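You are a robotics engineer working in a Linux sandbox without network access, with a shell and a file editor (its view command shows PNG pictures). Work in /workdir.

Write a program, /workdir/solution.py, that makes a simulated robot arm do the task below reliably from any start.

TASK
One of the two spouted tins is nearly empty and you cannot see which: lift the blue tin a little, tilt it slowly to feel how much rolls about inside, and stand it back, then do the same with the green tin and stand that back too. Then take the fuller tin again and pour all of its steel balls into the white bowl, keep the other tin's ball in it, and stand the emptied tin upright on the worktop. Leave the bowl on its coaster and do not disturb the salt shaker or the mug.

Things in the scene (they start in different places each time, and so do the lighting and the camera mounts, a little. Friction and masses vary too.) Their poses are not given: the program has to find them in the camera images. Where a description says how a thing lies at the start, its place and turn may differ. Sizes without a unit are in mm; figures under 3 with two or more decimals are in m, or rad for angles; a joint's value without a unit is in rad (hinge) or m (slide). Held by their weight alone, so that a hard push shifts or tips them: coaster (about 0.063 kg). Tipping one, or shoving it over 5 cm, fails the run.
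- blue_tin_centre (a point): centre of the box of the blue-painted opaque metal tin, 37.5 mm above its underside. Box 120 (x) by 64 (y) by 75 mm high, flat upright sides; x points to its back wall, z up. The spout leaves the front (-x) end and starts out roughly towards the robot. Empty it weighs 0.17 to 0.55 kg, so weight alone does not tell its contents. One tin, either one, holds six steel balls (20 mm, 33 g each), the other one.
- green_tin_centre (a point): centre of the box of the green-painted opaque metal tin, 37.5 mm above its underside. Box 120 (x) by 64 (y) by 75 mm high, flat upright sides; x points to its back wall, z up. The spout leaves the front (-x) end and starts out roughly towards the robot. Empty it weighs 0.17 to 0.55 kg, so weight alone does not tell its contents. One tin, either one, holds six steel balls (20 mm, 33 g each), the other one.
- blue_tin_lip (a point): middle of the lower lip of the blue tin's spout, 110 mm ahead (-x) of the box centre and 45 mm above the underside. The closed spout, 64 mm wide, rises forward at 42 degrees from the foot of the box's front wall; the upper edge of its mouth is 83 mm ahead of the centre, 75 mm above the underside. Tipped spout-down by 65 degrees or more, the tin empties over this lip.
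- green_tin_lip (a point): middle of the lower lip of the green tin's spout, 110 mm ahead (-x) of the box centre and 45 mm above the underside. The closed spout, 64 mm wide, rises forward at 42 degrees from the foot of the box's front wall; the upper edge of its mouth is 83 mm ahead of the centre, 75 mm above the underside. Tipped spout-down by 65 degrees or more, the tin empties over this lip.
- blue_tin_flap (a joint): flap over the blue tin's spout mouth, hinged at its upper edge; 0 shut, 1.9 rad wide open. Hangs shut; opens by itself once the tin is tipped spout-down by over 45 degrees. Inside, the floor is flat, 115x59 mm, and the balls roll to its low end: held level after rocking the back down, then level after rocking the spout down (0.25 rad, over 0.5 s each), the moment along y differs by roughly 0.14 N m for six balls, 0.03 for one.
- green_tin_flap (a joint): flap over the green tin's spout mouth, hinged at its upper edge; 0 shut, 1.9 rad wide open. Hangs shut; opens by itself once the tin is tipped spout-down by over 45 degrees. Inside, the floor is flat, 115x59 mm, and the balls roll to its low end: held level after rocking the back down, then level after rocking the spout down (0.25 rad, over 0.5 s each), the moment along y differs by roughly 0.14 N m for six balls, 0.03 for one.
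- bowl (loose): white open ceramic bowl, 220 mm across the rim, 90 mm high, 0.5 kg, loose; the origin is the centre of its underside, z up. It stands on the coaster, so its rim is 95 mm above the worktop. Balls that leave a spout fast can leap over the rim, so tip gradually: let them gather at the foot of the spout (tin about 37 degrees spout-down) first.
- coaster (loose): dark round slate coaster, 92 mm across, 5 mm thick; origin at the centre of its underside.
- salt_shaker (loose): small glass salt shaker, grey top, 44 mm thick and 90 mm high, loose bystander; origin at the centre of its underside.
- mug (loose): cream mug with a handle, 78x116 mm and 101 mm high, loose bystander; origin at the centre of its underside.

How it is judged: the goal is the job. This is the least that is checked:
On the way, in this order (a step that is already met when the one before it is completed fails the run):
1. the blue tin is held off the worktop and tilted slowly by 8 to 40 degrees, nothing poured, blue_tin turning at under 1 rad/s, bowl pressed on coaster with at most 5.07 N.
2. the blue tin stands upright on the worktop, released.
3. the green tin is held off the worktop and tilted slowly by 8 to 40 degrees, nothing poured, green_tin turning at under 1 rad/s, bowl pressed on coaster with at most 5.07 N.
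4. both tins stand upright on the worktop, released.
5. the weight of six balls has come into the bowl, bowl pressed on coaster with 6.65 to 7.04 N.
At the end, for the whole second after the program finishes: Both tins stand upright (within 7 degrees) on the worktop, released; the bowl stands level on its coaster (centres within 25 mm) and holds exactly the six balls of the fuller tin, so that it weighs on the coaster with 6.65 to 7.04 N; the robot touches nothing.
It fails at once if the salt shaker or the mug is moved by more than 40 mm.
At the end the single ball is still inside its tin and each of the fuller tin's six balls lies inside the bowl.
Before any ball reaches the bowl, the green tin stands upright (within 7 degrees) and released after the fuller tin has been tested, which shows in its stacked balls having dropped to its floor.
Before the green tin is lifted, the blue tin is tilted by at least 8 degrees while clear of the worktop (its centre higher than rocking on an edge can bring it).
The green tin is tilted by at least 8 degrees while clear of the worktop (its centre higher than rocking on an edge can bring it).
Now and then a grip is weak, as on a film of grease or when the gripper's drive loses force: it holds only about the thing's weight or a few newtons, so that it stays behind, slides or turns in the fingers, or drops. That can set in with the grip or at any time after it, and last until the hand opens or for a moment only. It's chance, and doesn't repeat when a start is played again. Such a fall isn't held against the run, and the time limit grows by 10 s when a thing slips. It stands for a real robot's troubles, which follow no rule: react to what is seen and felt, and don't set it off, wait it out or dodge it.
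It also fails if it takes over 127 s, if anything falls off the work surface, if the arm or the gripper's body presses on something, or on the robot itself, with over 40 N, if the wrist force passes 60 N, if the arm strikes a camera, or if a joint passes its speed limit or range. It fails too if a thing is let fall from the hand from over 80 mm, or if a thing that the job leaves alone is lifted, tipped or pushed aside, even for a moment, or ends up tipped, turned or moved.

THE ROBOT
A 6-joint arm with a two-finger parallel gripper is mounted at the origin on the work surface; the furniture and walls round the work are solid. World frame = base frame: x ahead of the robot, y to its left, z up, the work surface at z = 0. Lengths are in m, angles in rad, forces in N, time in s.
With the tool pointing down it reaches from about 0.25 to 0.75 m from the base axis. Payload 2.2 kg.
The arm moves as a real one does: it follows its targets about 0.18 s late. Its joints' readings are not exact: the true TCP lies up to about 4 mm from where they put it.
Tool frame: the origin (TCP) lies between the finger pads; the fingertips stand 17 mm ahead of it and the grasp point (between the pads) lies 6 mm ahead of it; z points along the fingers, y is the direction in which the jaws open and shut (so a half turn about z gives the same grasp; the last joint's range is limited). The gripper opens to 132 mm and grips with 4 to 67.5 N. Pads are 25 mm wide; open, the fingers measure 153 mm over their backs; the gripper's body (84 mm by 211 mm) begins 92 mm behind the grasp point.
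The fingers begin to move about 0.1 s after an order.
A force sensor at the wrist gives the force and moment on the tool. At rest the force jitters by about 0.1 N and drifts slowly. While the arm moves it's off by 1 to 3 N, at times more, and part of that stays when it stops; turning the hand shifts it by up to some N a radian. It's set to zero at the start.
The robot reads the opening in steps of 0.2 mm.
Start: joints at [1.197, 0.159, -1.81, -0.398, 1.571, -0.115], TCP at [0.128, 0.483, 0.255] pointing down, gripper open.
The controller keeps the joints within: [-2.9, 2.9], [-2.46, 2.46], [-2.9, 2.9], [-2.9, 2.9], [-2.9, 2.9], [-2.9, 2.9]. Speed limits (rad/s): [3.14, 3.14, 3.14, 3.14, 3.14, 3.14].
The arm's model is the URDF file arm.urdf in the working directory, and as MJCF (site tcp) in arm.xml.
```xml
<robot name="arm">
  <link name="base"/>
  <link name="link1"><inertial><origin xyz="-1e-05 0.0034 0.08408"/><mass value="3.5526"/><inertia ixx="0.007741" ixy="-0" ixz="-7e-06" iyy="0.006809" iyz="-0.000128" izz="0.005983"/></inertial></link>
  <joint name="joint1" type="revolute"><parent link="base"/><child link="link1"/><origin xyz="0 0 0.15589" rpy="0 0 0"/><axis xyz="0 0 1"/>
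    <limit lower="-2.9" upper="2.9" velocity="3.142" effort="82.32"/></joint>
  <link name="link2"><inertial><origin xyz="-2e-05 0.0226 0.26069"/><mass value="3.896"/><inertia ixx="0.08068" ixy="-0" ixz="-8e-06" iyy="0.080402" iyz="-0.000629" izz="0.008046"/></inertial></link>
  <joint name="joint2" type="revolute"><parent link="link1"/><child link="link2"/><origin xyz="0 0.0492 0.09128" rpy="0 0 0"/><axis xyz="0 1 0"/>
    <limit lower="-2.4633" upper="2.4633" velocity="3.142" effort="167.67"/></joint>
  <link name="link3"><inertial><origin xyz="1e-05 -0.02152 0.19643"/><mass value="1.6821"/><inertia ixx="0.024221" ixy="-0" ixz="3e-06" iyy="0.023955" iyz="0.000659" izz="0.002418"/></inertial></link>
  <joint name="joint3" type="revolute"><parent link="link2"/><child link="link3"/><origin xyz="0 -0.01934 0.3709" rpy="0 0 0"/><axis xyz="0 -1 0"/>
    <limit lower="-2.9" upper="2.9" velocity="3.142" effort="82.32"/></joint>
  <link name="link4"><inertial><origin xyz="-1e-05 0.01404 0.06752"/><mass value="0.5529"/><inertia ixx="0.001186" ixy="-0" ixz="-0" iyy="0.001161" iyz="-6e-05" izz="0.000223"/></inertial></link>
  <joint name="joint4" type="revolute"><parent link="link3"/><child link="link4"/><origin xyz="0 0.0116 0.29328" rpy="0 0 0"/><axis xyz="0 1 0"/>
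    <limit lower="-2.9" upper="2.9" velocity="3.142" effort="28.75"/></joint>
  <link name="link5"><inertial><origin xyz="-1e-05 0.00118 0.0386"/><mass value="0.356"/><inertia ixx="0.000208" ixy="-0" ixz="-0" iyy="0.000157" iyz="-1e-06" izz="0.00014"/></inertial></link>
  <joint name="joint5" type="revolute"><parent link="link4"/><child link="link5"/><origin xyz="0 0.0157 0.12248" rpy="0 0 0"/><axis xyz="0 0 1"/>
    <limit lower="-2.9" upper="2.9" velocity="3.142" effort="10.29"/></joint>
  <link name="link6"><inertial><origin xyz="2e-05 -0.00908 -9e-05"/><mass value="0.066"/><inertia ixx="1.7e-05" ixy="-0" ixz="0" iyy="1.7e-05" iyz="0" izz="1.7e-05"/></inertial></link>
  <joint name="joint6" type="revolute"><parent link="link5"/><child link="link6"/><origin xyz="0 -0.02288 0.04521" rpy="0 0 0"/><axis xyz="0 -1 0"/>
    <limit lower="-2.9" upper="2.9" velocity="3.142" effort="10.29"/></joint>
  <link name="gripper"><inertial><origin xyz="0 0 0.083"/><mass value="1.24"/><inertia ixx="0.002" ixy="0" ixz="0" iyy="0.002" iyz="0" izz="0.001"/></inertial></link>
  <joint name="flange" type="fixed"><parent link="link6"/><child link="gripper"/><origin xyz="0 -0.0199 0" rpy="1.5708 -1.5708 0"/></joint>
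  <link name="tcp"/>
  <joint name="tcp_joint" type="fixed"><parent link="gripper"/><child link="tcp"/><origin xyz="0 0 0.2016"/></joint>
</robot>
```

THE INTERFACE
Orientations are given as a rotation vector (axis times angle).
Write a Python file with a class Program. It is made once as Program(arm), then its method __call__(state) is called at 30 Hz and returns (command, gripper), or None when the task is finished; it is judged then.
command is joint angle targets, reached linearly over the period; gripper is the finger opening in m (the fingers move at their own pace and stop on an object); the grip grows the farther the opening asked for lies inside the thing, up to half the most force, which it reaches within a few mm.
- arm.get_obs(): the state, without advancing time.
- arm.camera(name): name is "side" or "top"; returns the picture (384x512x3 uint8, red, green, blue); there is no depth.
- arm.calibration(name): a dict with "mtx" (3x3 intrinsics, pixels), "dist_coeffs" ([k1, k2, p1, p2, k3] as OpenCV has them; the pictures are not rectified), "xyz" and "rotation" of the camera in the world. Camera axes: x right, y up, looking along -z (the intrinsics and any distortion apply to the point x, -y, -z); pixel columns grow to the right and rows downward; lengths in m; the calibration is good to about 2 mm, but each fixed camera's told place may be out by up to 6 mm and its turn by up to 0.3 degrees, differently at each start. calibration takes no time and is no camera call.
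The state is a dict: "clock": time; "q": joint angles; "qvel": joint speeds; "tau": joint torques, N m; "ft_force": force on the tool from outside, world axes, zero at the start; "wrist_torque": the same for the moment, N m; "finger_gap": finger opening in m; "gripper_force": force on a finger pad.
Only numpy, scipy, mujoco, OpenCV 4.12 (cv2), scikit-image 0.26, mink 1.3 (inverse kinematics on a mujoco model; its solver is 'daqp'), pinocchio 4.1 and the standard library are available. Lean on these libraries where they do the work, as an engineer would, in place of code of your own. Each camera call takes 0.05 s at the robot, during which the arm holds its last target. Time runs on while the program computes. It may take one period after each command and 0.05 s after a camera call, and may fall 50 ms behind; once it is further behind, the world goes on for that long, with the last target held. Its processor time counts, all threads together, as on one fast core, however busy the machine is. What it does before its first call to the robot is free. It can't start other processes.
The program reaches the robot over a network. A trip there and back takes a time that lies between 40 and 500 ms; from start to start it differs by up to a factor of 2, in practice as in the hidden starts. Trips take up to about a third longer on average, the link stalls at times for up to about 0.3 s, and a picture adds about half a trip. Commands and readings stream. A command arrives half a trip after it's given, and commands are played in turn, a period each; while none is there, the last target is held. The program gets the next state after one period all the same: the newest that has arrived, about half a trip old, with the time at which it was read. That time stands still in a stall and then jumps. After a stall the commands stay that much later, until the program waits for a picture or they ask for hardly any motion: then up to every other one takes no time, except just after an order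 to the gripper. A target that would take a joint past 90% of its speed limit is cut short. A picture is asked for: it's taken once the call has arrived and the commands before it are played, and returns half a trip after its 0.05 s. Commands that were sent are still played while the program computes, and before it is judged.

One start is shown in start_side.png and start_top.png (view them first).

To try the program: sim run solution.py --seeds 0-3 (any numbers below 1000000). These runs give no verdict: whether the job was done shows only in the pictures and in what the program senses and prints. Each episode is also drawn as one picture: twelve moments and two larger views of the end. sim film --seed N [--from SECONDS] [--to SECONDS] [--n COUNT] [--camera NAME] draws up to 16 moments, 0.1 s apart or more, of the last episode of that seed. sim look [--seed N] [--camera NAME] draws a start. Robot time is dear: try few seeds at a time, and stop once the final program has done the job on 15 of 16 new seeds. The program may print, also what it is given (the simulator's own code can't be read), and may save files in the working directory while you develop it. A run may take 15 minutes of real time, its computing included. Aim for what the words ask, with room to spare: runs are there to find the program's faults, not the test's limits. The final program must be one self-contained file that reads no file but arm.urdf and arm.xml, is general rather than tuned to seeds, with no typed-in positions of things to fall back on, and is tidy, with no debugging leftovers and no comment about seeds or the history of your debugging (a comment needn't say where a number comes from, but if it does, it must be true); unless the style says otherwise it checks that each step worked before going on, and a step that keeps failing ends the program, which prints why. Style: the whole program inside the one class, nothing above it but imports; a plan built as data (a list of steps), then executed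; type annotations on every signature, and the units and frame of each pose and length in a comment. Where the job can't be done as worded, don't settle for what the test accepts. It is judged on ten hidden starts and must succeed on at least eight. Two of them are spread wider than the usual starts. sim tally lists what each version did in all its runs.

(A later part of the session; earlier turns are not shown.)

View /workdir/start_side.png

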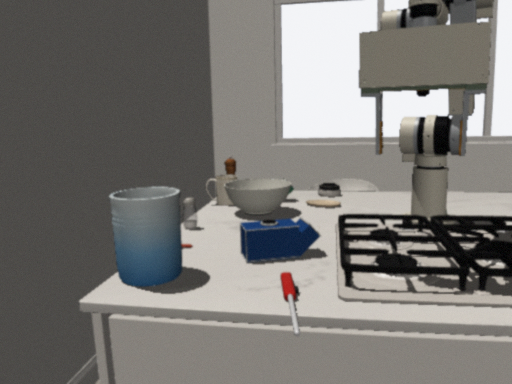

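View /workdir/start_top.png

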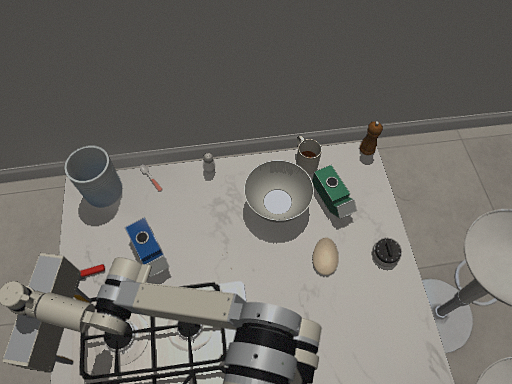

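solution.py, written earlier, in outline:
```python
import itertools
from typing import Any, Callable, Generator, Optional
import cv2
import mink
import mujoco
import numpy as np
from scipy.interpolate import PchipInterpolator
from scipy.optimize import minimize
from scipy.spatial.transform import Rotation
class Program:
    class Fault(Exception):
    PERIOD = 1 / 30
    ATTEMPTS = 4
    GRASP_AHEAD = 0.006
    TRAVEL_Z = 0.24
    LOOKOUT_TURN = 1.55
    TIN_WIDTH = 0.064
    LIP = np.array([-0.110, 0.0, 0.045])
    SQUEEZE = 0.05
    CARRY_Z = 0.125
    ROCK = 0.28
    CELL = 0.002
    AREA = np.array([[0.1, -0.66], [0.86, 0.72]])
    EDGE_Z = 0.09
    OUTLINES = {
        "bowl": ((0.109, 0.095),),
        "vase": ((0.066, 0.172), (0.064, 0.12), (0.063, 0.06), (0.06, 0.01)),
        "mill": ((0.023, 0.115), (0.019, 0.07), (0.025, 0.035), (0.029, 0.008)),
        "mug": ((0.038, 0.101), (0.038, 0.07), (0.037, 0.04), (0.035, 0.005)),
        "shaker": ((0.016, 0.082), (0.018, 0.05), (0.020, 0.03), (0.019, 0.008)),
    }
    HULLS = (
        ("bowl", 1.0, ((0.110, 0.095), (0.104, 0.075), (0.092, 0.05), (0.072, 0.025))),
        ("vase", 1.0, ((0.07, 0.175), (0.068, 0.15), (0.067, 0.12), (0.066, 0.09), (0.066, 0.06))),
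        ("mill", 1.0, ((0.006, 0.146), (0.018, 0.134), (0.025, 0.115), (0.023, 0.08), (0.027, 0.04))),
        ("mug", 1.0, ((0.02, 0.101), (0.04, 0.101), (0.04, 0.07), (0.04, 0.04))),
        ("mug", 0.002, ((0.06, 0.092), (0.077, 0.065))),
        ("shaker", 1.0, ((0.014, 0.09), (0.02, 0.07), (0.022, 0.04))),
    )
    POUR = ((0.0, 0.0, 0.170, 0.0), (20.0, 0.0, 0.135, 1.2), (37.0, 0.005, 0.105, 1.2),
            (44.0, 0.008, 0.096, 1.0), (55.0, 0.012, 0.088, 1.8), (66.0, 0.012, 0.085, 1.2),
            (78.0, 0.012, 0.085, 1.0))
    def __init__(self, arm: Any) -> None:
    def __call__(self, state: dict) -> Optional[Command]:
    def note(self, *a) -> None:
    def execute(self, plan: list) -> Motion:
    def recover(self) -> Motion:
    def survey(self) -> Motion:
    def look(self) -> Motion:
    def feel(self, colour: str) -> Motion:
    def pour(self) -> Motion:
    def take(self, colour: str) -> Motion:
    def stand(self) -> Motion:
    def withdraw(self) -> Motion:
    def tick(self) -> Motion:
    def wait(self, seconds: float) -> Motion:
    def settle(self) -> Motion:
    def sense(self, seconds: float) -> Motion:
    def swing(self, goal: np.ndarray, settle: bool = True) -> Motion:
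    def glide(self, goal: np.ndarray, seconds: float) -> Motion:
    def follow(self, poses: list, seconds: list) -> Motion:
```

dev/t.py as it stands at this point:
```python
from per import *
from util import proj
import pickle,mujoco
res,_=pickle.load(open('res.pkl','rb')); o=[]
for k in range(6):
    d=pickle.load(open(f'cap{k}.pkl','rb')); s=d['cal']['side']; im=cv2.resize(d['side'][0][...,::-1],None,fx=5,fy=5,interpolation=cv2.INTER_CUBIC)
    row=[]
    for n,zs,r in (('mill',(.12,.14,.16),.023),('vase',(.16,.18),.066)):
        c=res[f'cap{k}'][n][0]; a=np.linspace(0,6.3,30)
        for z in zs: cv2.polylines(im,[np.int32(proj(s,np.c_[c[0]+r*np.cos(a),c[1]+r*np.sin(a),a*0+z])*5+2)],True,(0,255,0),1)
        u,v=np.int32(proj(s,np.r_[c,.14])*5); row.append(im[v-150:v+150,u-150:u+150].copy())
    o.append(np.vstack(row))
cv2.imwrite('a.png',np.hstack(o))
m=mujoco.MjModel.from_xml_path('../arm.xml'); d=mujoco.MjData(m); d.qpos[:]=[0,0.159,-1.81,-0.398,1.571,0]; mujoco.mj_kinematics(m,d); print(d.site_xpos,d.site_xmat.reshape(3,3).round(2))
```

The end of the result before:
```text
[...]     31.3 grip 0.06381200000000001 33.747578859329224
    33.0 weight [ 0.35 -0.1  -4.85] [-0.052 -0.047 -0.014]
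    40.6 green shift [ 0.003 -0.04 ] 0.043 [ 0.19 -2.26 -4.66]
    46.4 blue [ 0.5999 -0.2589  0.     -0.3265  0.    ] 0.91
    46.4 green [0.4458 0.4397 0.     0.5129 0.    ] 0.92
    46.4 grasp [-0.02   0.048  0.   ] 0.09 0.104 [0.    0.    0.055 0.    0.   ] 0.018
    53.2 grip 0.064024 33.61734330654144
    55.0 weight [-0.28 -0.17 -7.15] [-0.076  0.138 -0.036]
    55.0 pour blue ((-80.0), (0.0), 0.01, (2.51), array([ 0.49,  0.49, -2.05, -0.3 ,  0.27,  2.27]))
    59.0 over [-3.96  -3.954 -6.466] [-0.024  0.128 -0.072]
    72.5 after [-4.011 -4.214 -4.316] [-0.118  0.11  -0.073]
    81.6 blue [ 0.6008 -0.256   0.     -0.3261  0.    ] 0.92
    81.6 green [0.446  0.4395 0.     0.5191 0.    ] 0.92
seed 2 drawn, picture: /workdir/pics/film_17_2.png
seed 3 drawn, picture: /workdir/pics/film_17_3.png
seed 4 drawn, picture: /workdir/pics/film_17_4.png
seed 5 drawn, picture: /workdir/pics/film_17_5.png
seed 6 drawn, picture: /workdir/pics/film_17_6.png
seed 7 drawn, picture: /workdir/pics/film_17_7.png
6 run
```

```bash
cd /workdir/dev; cat > t.py <<'E'
import pickle,numpy as np,cv2,mujoco
m=mujoco.MjModel.from_xml_path('../arm.xml'); D=mujoco.MjData(m)
def fk(q): D.qpos[:]=q; mujoco.mj_kinematics(m,D); return D.site_xpos[0].copy(),D.site_xmat[0].reshape(3,3).copy()
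tiles=[]
for tag in '84970 32077 54277 82947'.split():
    L=pickle.load(open(f'log_{tag}.pkl','rb'))['log']
    R=np.array([fk(l['q'])[1] for l in L]); tilt=np.arcsin(R[:,2,0]); t=np.array([l['clock'] for l in L]); My=np.array([-l['wrist_torque']@r[:,1] for l,r in zip(L,R)])
    st=[i for i in range(1,len(L)) if tilt[i]<-0.1<=tilt[i-1]]
    for i in st[:2]:
        sl=slice(i-30,i+215); a=tilt[sl]; y=My[sl]; tt=t[sl]-t[i-30]
        A=np.c_[np.sin(a),np.ones_like(a)]; k=np.linalg.lstsq(np.c_[A,np.sign(np.where(np.arange(len(a))<140,1,-1))][40:],y[40:],rcond=None)[0]
        r=y-A@k[:2]; im=np.full((400,900,3),255,np.uint8)
        for v in np.arange(-.15,.16,.05): cv2.line(im,(0,int(200-v*1200)),(900,int(200-v*1200)),(210,)*3)
        for v in range(9): cv2.line(im,(v*105,0),(v*105,400),(210,)*3)
        cv2.polylines(im,[np.int32(np.c_[tt*105,200-r*1200])],False,(0,0,255),1,cv2.LINE_AA); cv2.polylines(im,[np.int32(np.c_[tt*105,200-a*600])],False,(255,0,0),1,cv2.LINE_AA)
        cv2.putText(im,f'{tag} {k.round(3)}',(5,15),0,.5,(0,0,0)); tiles.append(im)
cv2.imwrite('a.png',np.vstack([np.hstack(tiles[i:i+2]) for i in range(0,8,2)]))
L=pickle.load(open('log_84970.pkl','rb'))['log']
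i=[i for i,l in enumerate(L) if abs(l['open']-0.058)<1e-6][0]
for l in L[i:i+64:2]: print(round(l['clock'],2),round(l['open'],4),l['finger_gap'],round(l['gripper_force'],1))
E
python3 t.py
```

View /workdir/dev/a.png

```text
19.89 0.058 0.06381200000000001 33.8
19.93 0.0583 0.06381200000000001 33.8
20.02 0.0586 0.06381200000000001 33.8
20.09 0.0589 0.06381200000000001 33.8
20.15 0.0592 0.06381200000000001 33.8
20.23 0.0595 0.06381200000000001 33.8
20.29 0.0598 0.06381200000000001 33.8
20.36 0.0601 0.06381200000000001 33.8
20.43 0.0604 0.06381200000000001 33.8
20.49 0.0607 0.06381200000000001 33.8
20.56 0.061 0.06381200000000001 33.8
20.62 0.0612 0.06381200000000001 33.7
20.68 0.0615 0.06381200000000001 33.8
20.76 0.0618 0.06381200000000001 33.8
20.81 0.0621 0.06381200000000001 33.8
20.89 0.0624 0.06381200000000001 33.8
20.96 0.0627 0.06381200000000001 33.8
21.02 0.063 0.06381200000000001 33.8
21.09 0.0633 0.06381200000000001 33.8
21.16 0.0636 0.06381200000000001 33.8
21.23 0.0639 0.06381200000000001 33.8
21.28 0.0642 0.06381200000000001 33.8
21.36 0.0645 0.06381200000000001 33.8
21.42 0.098 0.06381200000000001 33.7
21.49 0.098 0.06381200000000001 31.3
21.56 0.098 0.06381200000000001 21.2
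21.61 0.098 0.064024 14.6
21.69 0.098 0.064024 0.5
21.75 0.098 0.064236 0.5
21.81 0.098 0.064448 0.5
21.89 0.098 0.077804 0.0
21.96 0.098 0.09222 0.0
```

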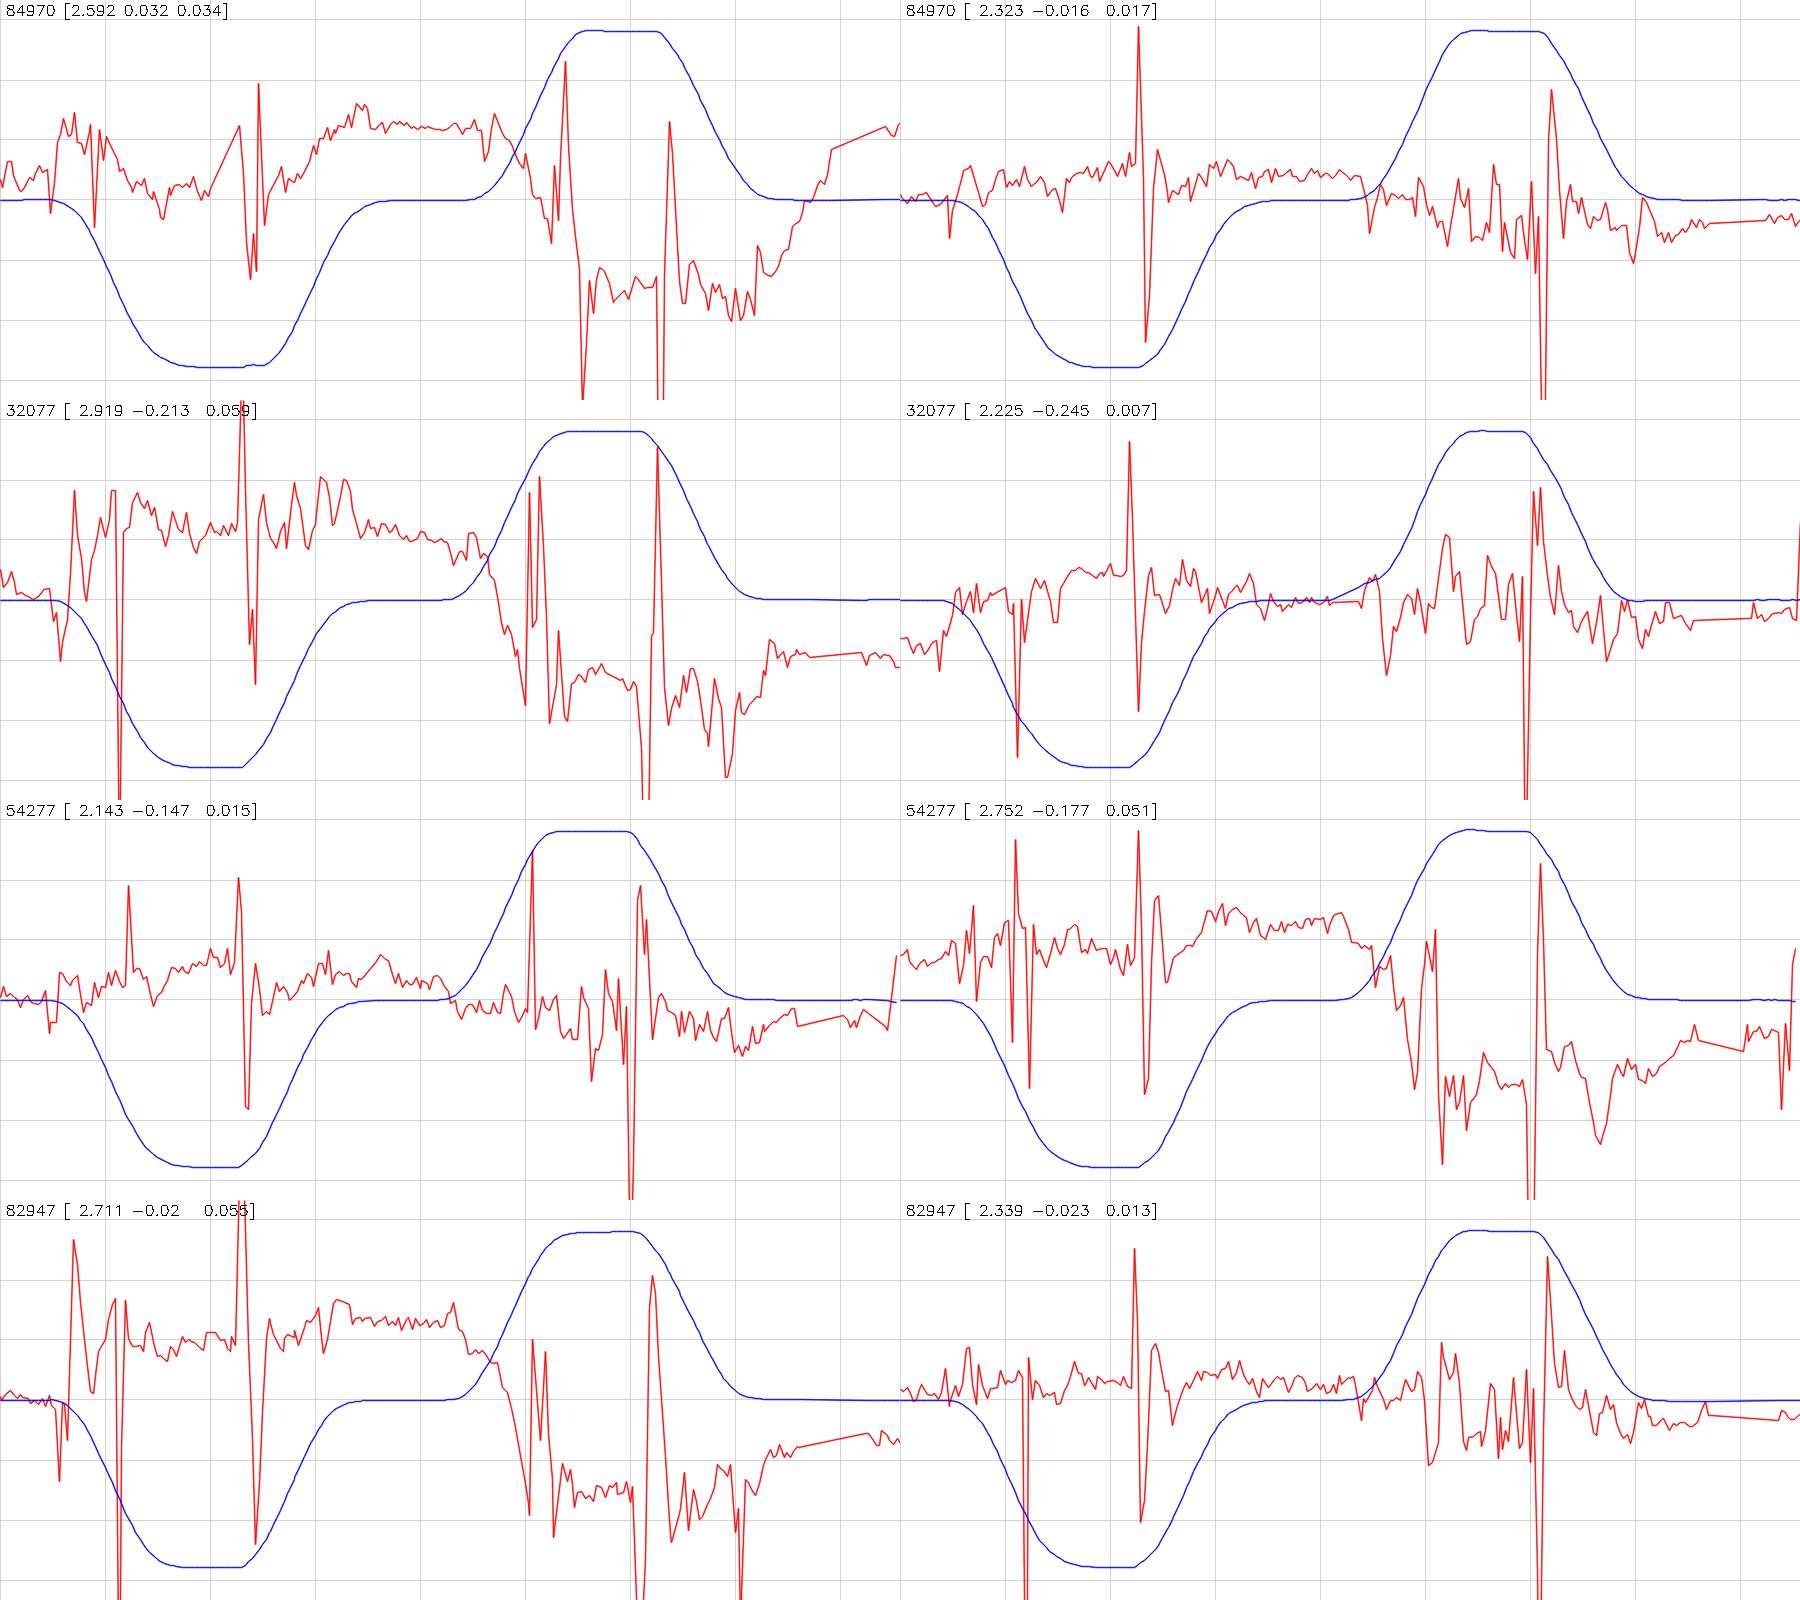

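```bash
cd /workdir; cat > dev/t.py <<'E'
import pickle,numpy as np,cv2,glob,sys
sys.path.insert(0,'.')
from solution import Program
class Arm:
    def __init__(s,c): s.c=c
    def get_obs(s): return dict(clock=0,q=np.zeros(6))
    def calibration(s,n): return s.c[n]
A=[];B=[]
for f in sorted(glob.glob('dev/log_*.pkl')):
    d=pickle.load(open(f,'rb')); p=Program(Arm(d['cal'])); P=d['pics']
    L=d['log']; gf=[l['gripper_force'] for l in L if l['pose'] is not None and l['open']<0.055 and l['pose'][2]>0.07]; print(f,min(gf))
    u,v=np.int32(p.project(np.r_[P[-1]['things']['bowl'],0.02])); c=lambda im:im[v-25:v+25,u-25:u+25,::-1].astype(float)
    a,b=c(P[0]['im']),c(P[-1]['im']); r=np.log((b+5)/(a+5))
    A.append(cv2.resize(np.uint8(np.clip(np.vstack([b,128+r*200,np.repeat(128+(r[...,0]-r[...,2])[...,None]*1000,3,2)]),0,255)),None,fx=4.5,fy=4.5,interpolation=cv2.INTER_CUBIC))
    row=[]
    for x in [x for x in P if x['cam']=='side' and abs(x['pose'][4])<.1][:3]:
        tin=p.tin_for(x['pose'],x['grip']); col=min(x['tins'],key=lambda k:np.linalg.norm(x['tins'][k][:2]-tin[:2]))
        u,v=np.int32(p.project(tin[:3]+[0,0,.04],'side')); cr=lambda im:im[v-40:v+40,u-60:u+70]
        row.append(cv2.resize(np.hstack([cr(x['im'])[...,::-1],np.uint8(255*cr(np.dstack([p.paint(x['im'],'blue','side'),p.paint(x['im'],'green','side'),np.zeros((384,512))])))]),None,fx=2.2,fy=2.2))
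    B.append(np.hstack(row))
cv2.imwrite('dev/a.png',np.hstack(A)); cv2.imwrite('dev/b.png',np.vstack(B))
E
python3 dev/t.py
```

View /workdir/dev/a.png

View /workdir/dev/b.png

```text
dev/log_32077.pkl 33.724252581596375
dev/log_35450.pkl 33.67141842842102
dev/log_54277.pkl 33.72809708118439
dev/log_76269.pkl 33.70056509971619
dev/log_82947.pkl 33.63309681415558
dev/log_84970.pkl 33.617321848869324
dev/log_95932.pkl 33.71335566043854
dev/log_98169.pkl 33.69609296321869
```

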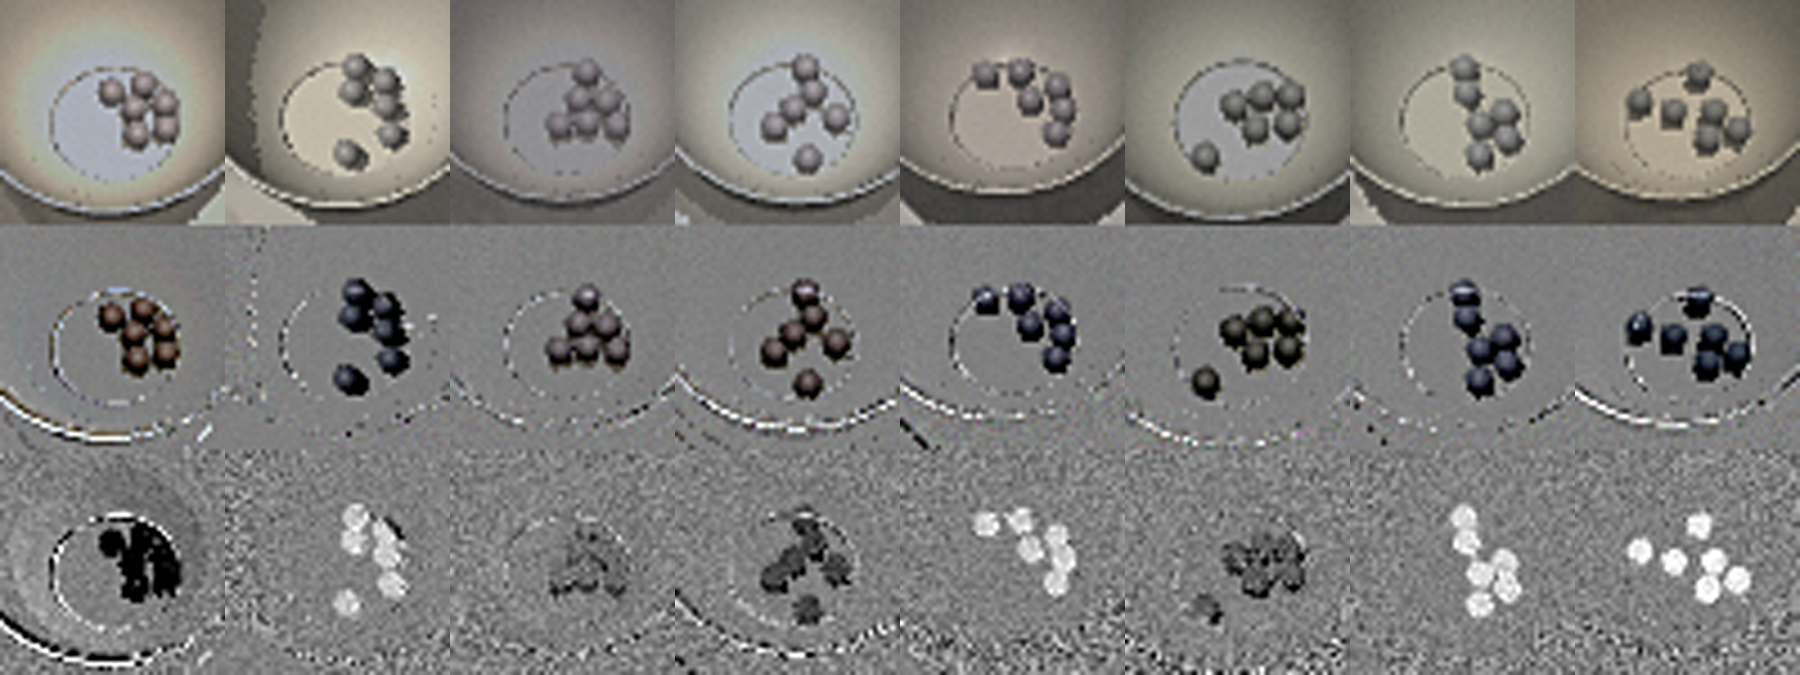

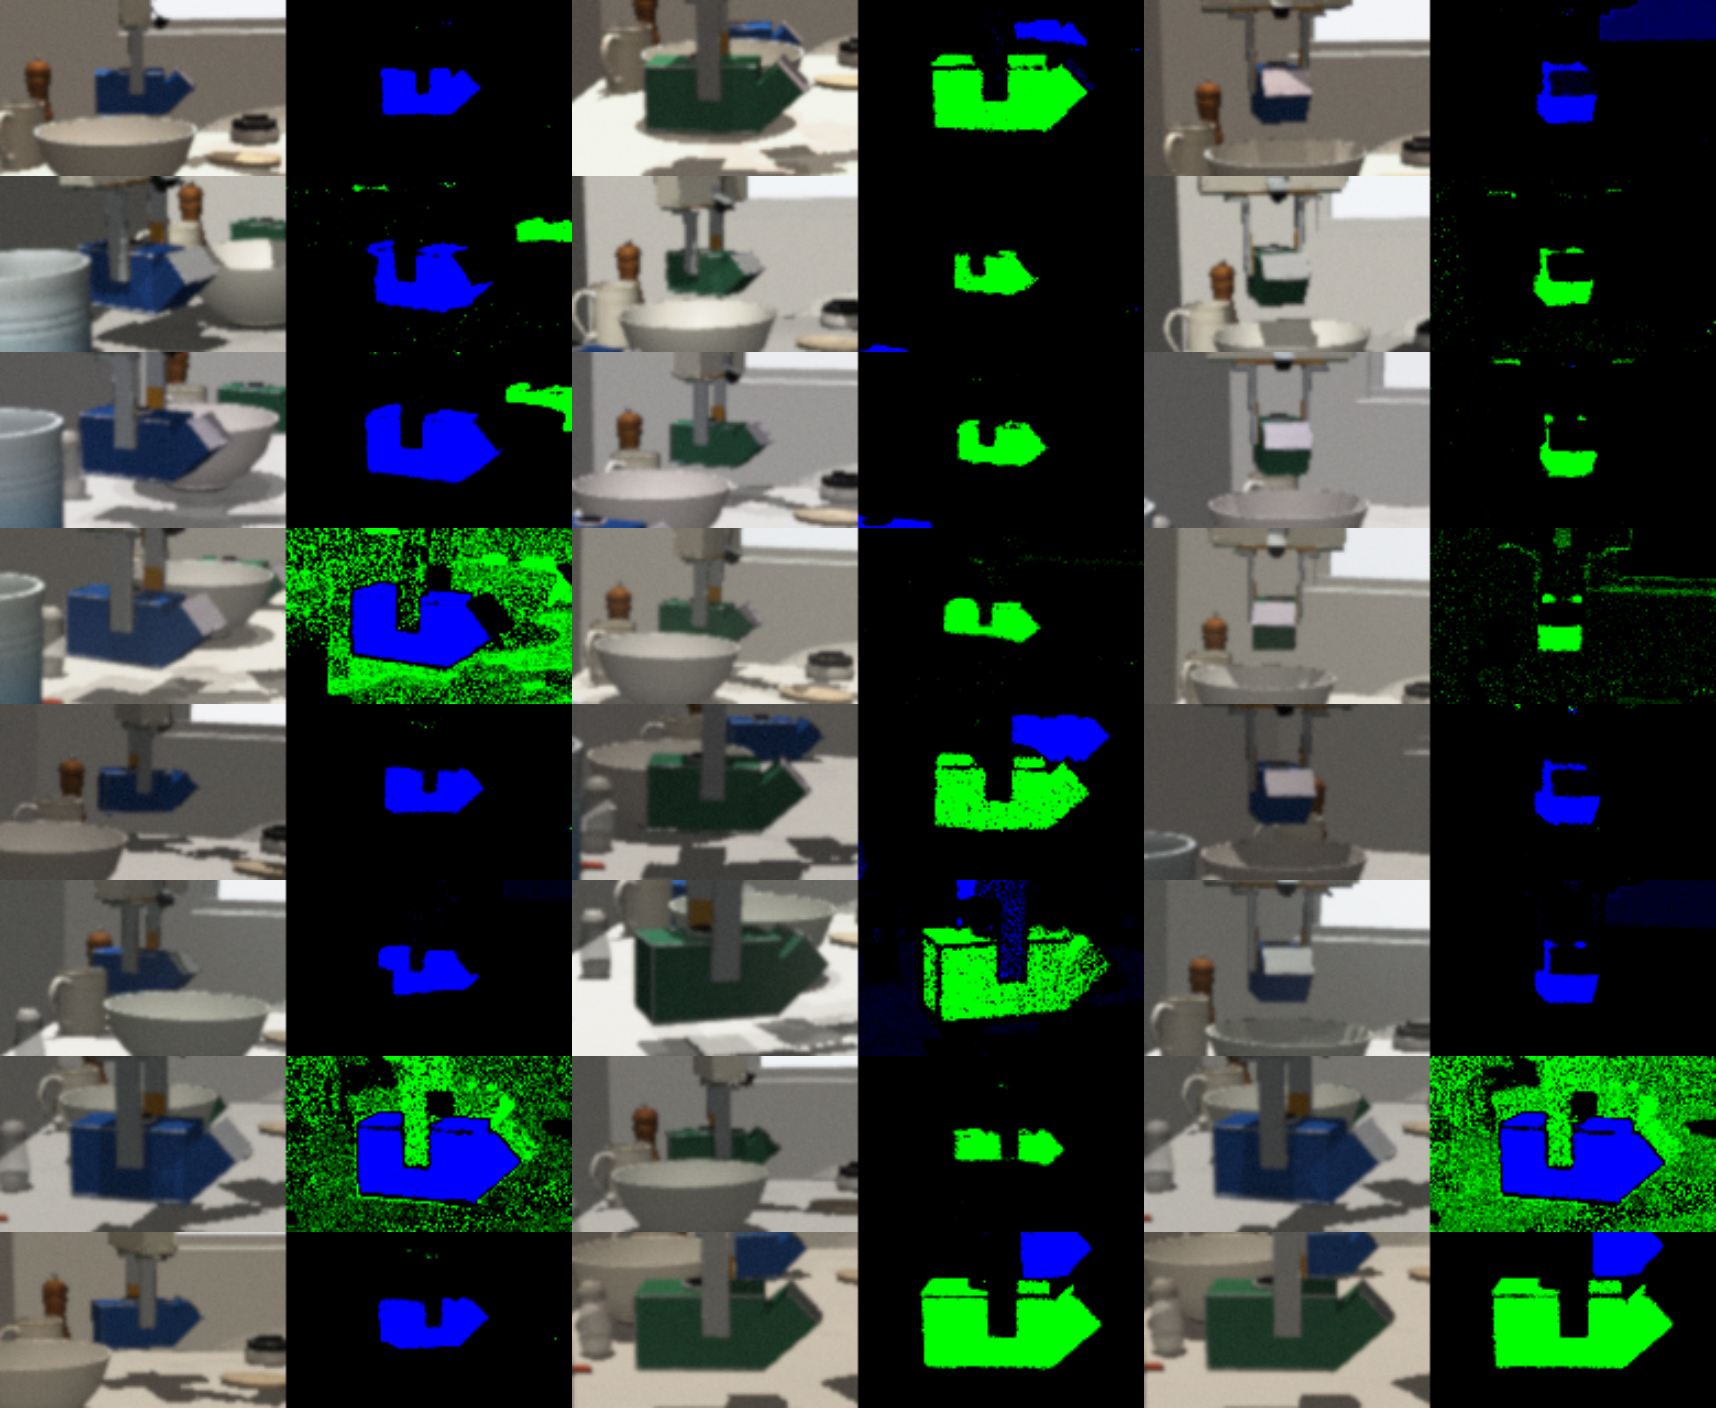

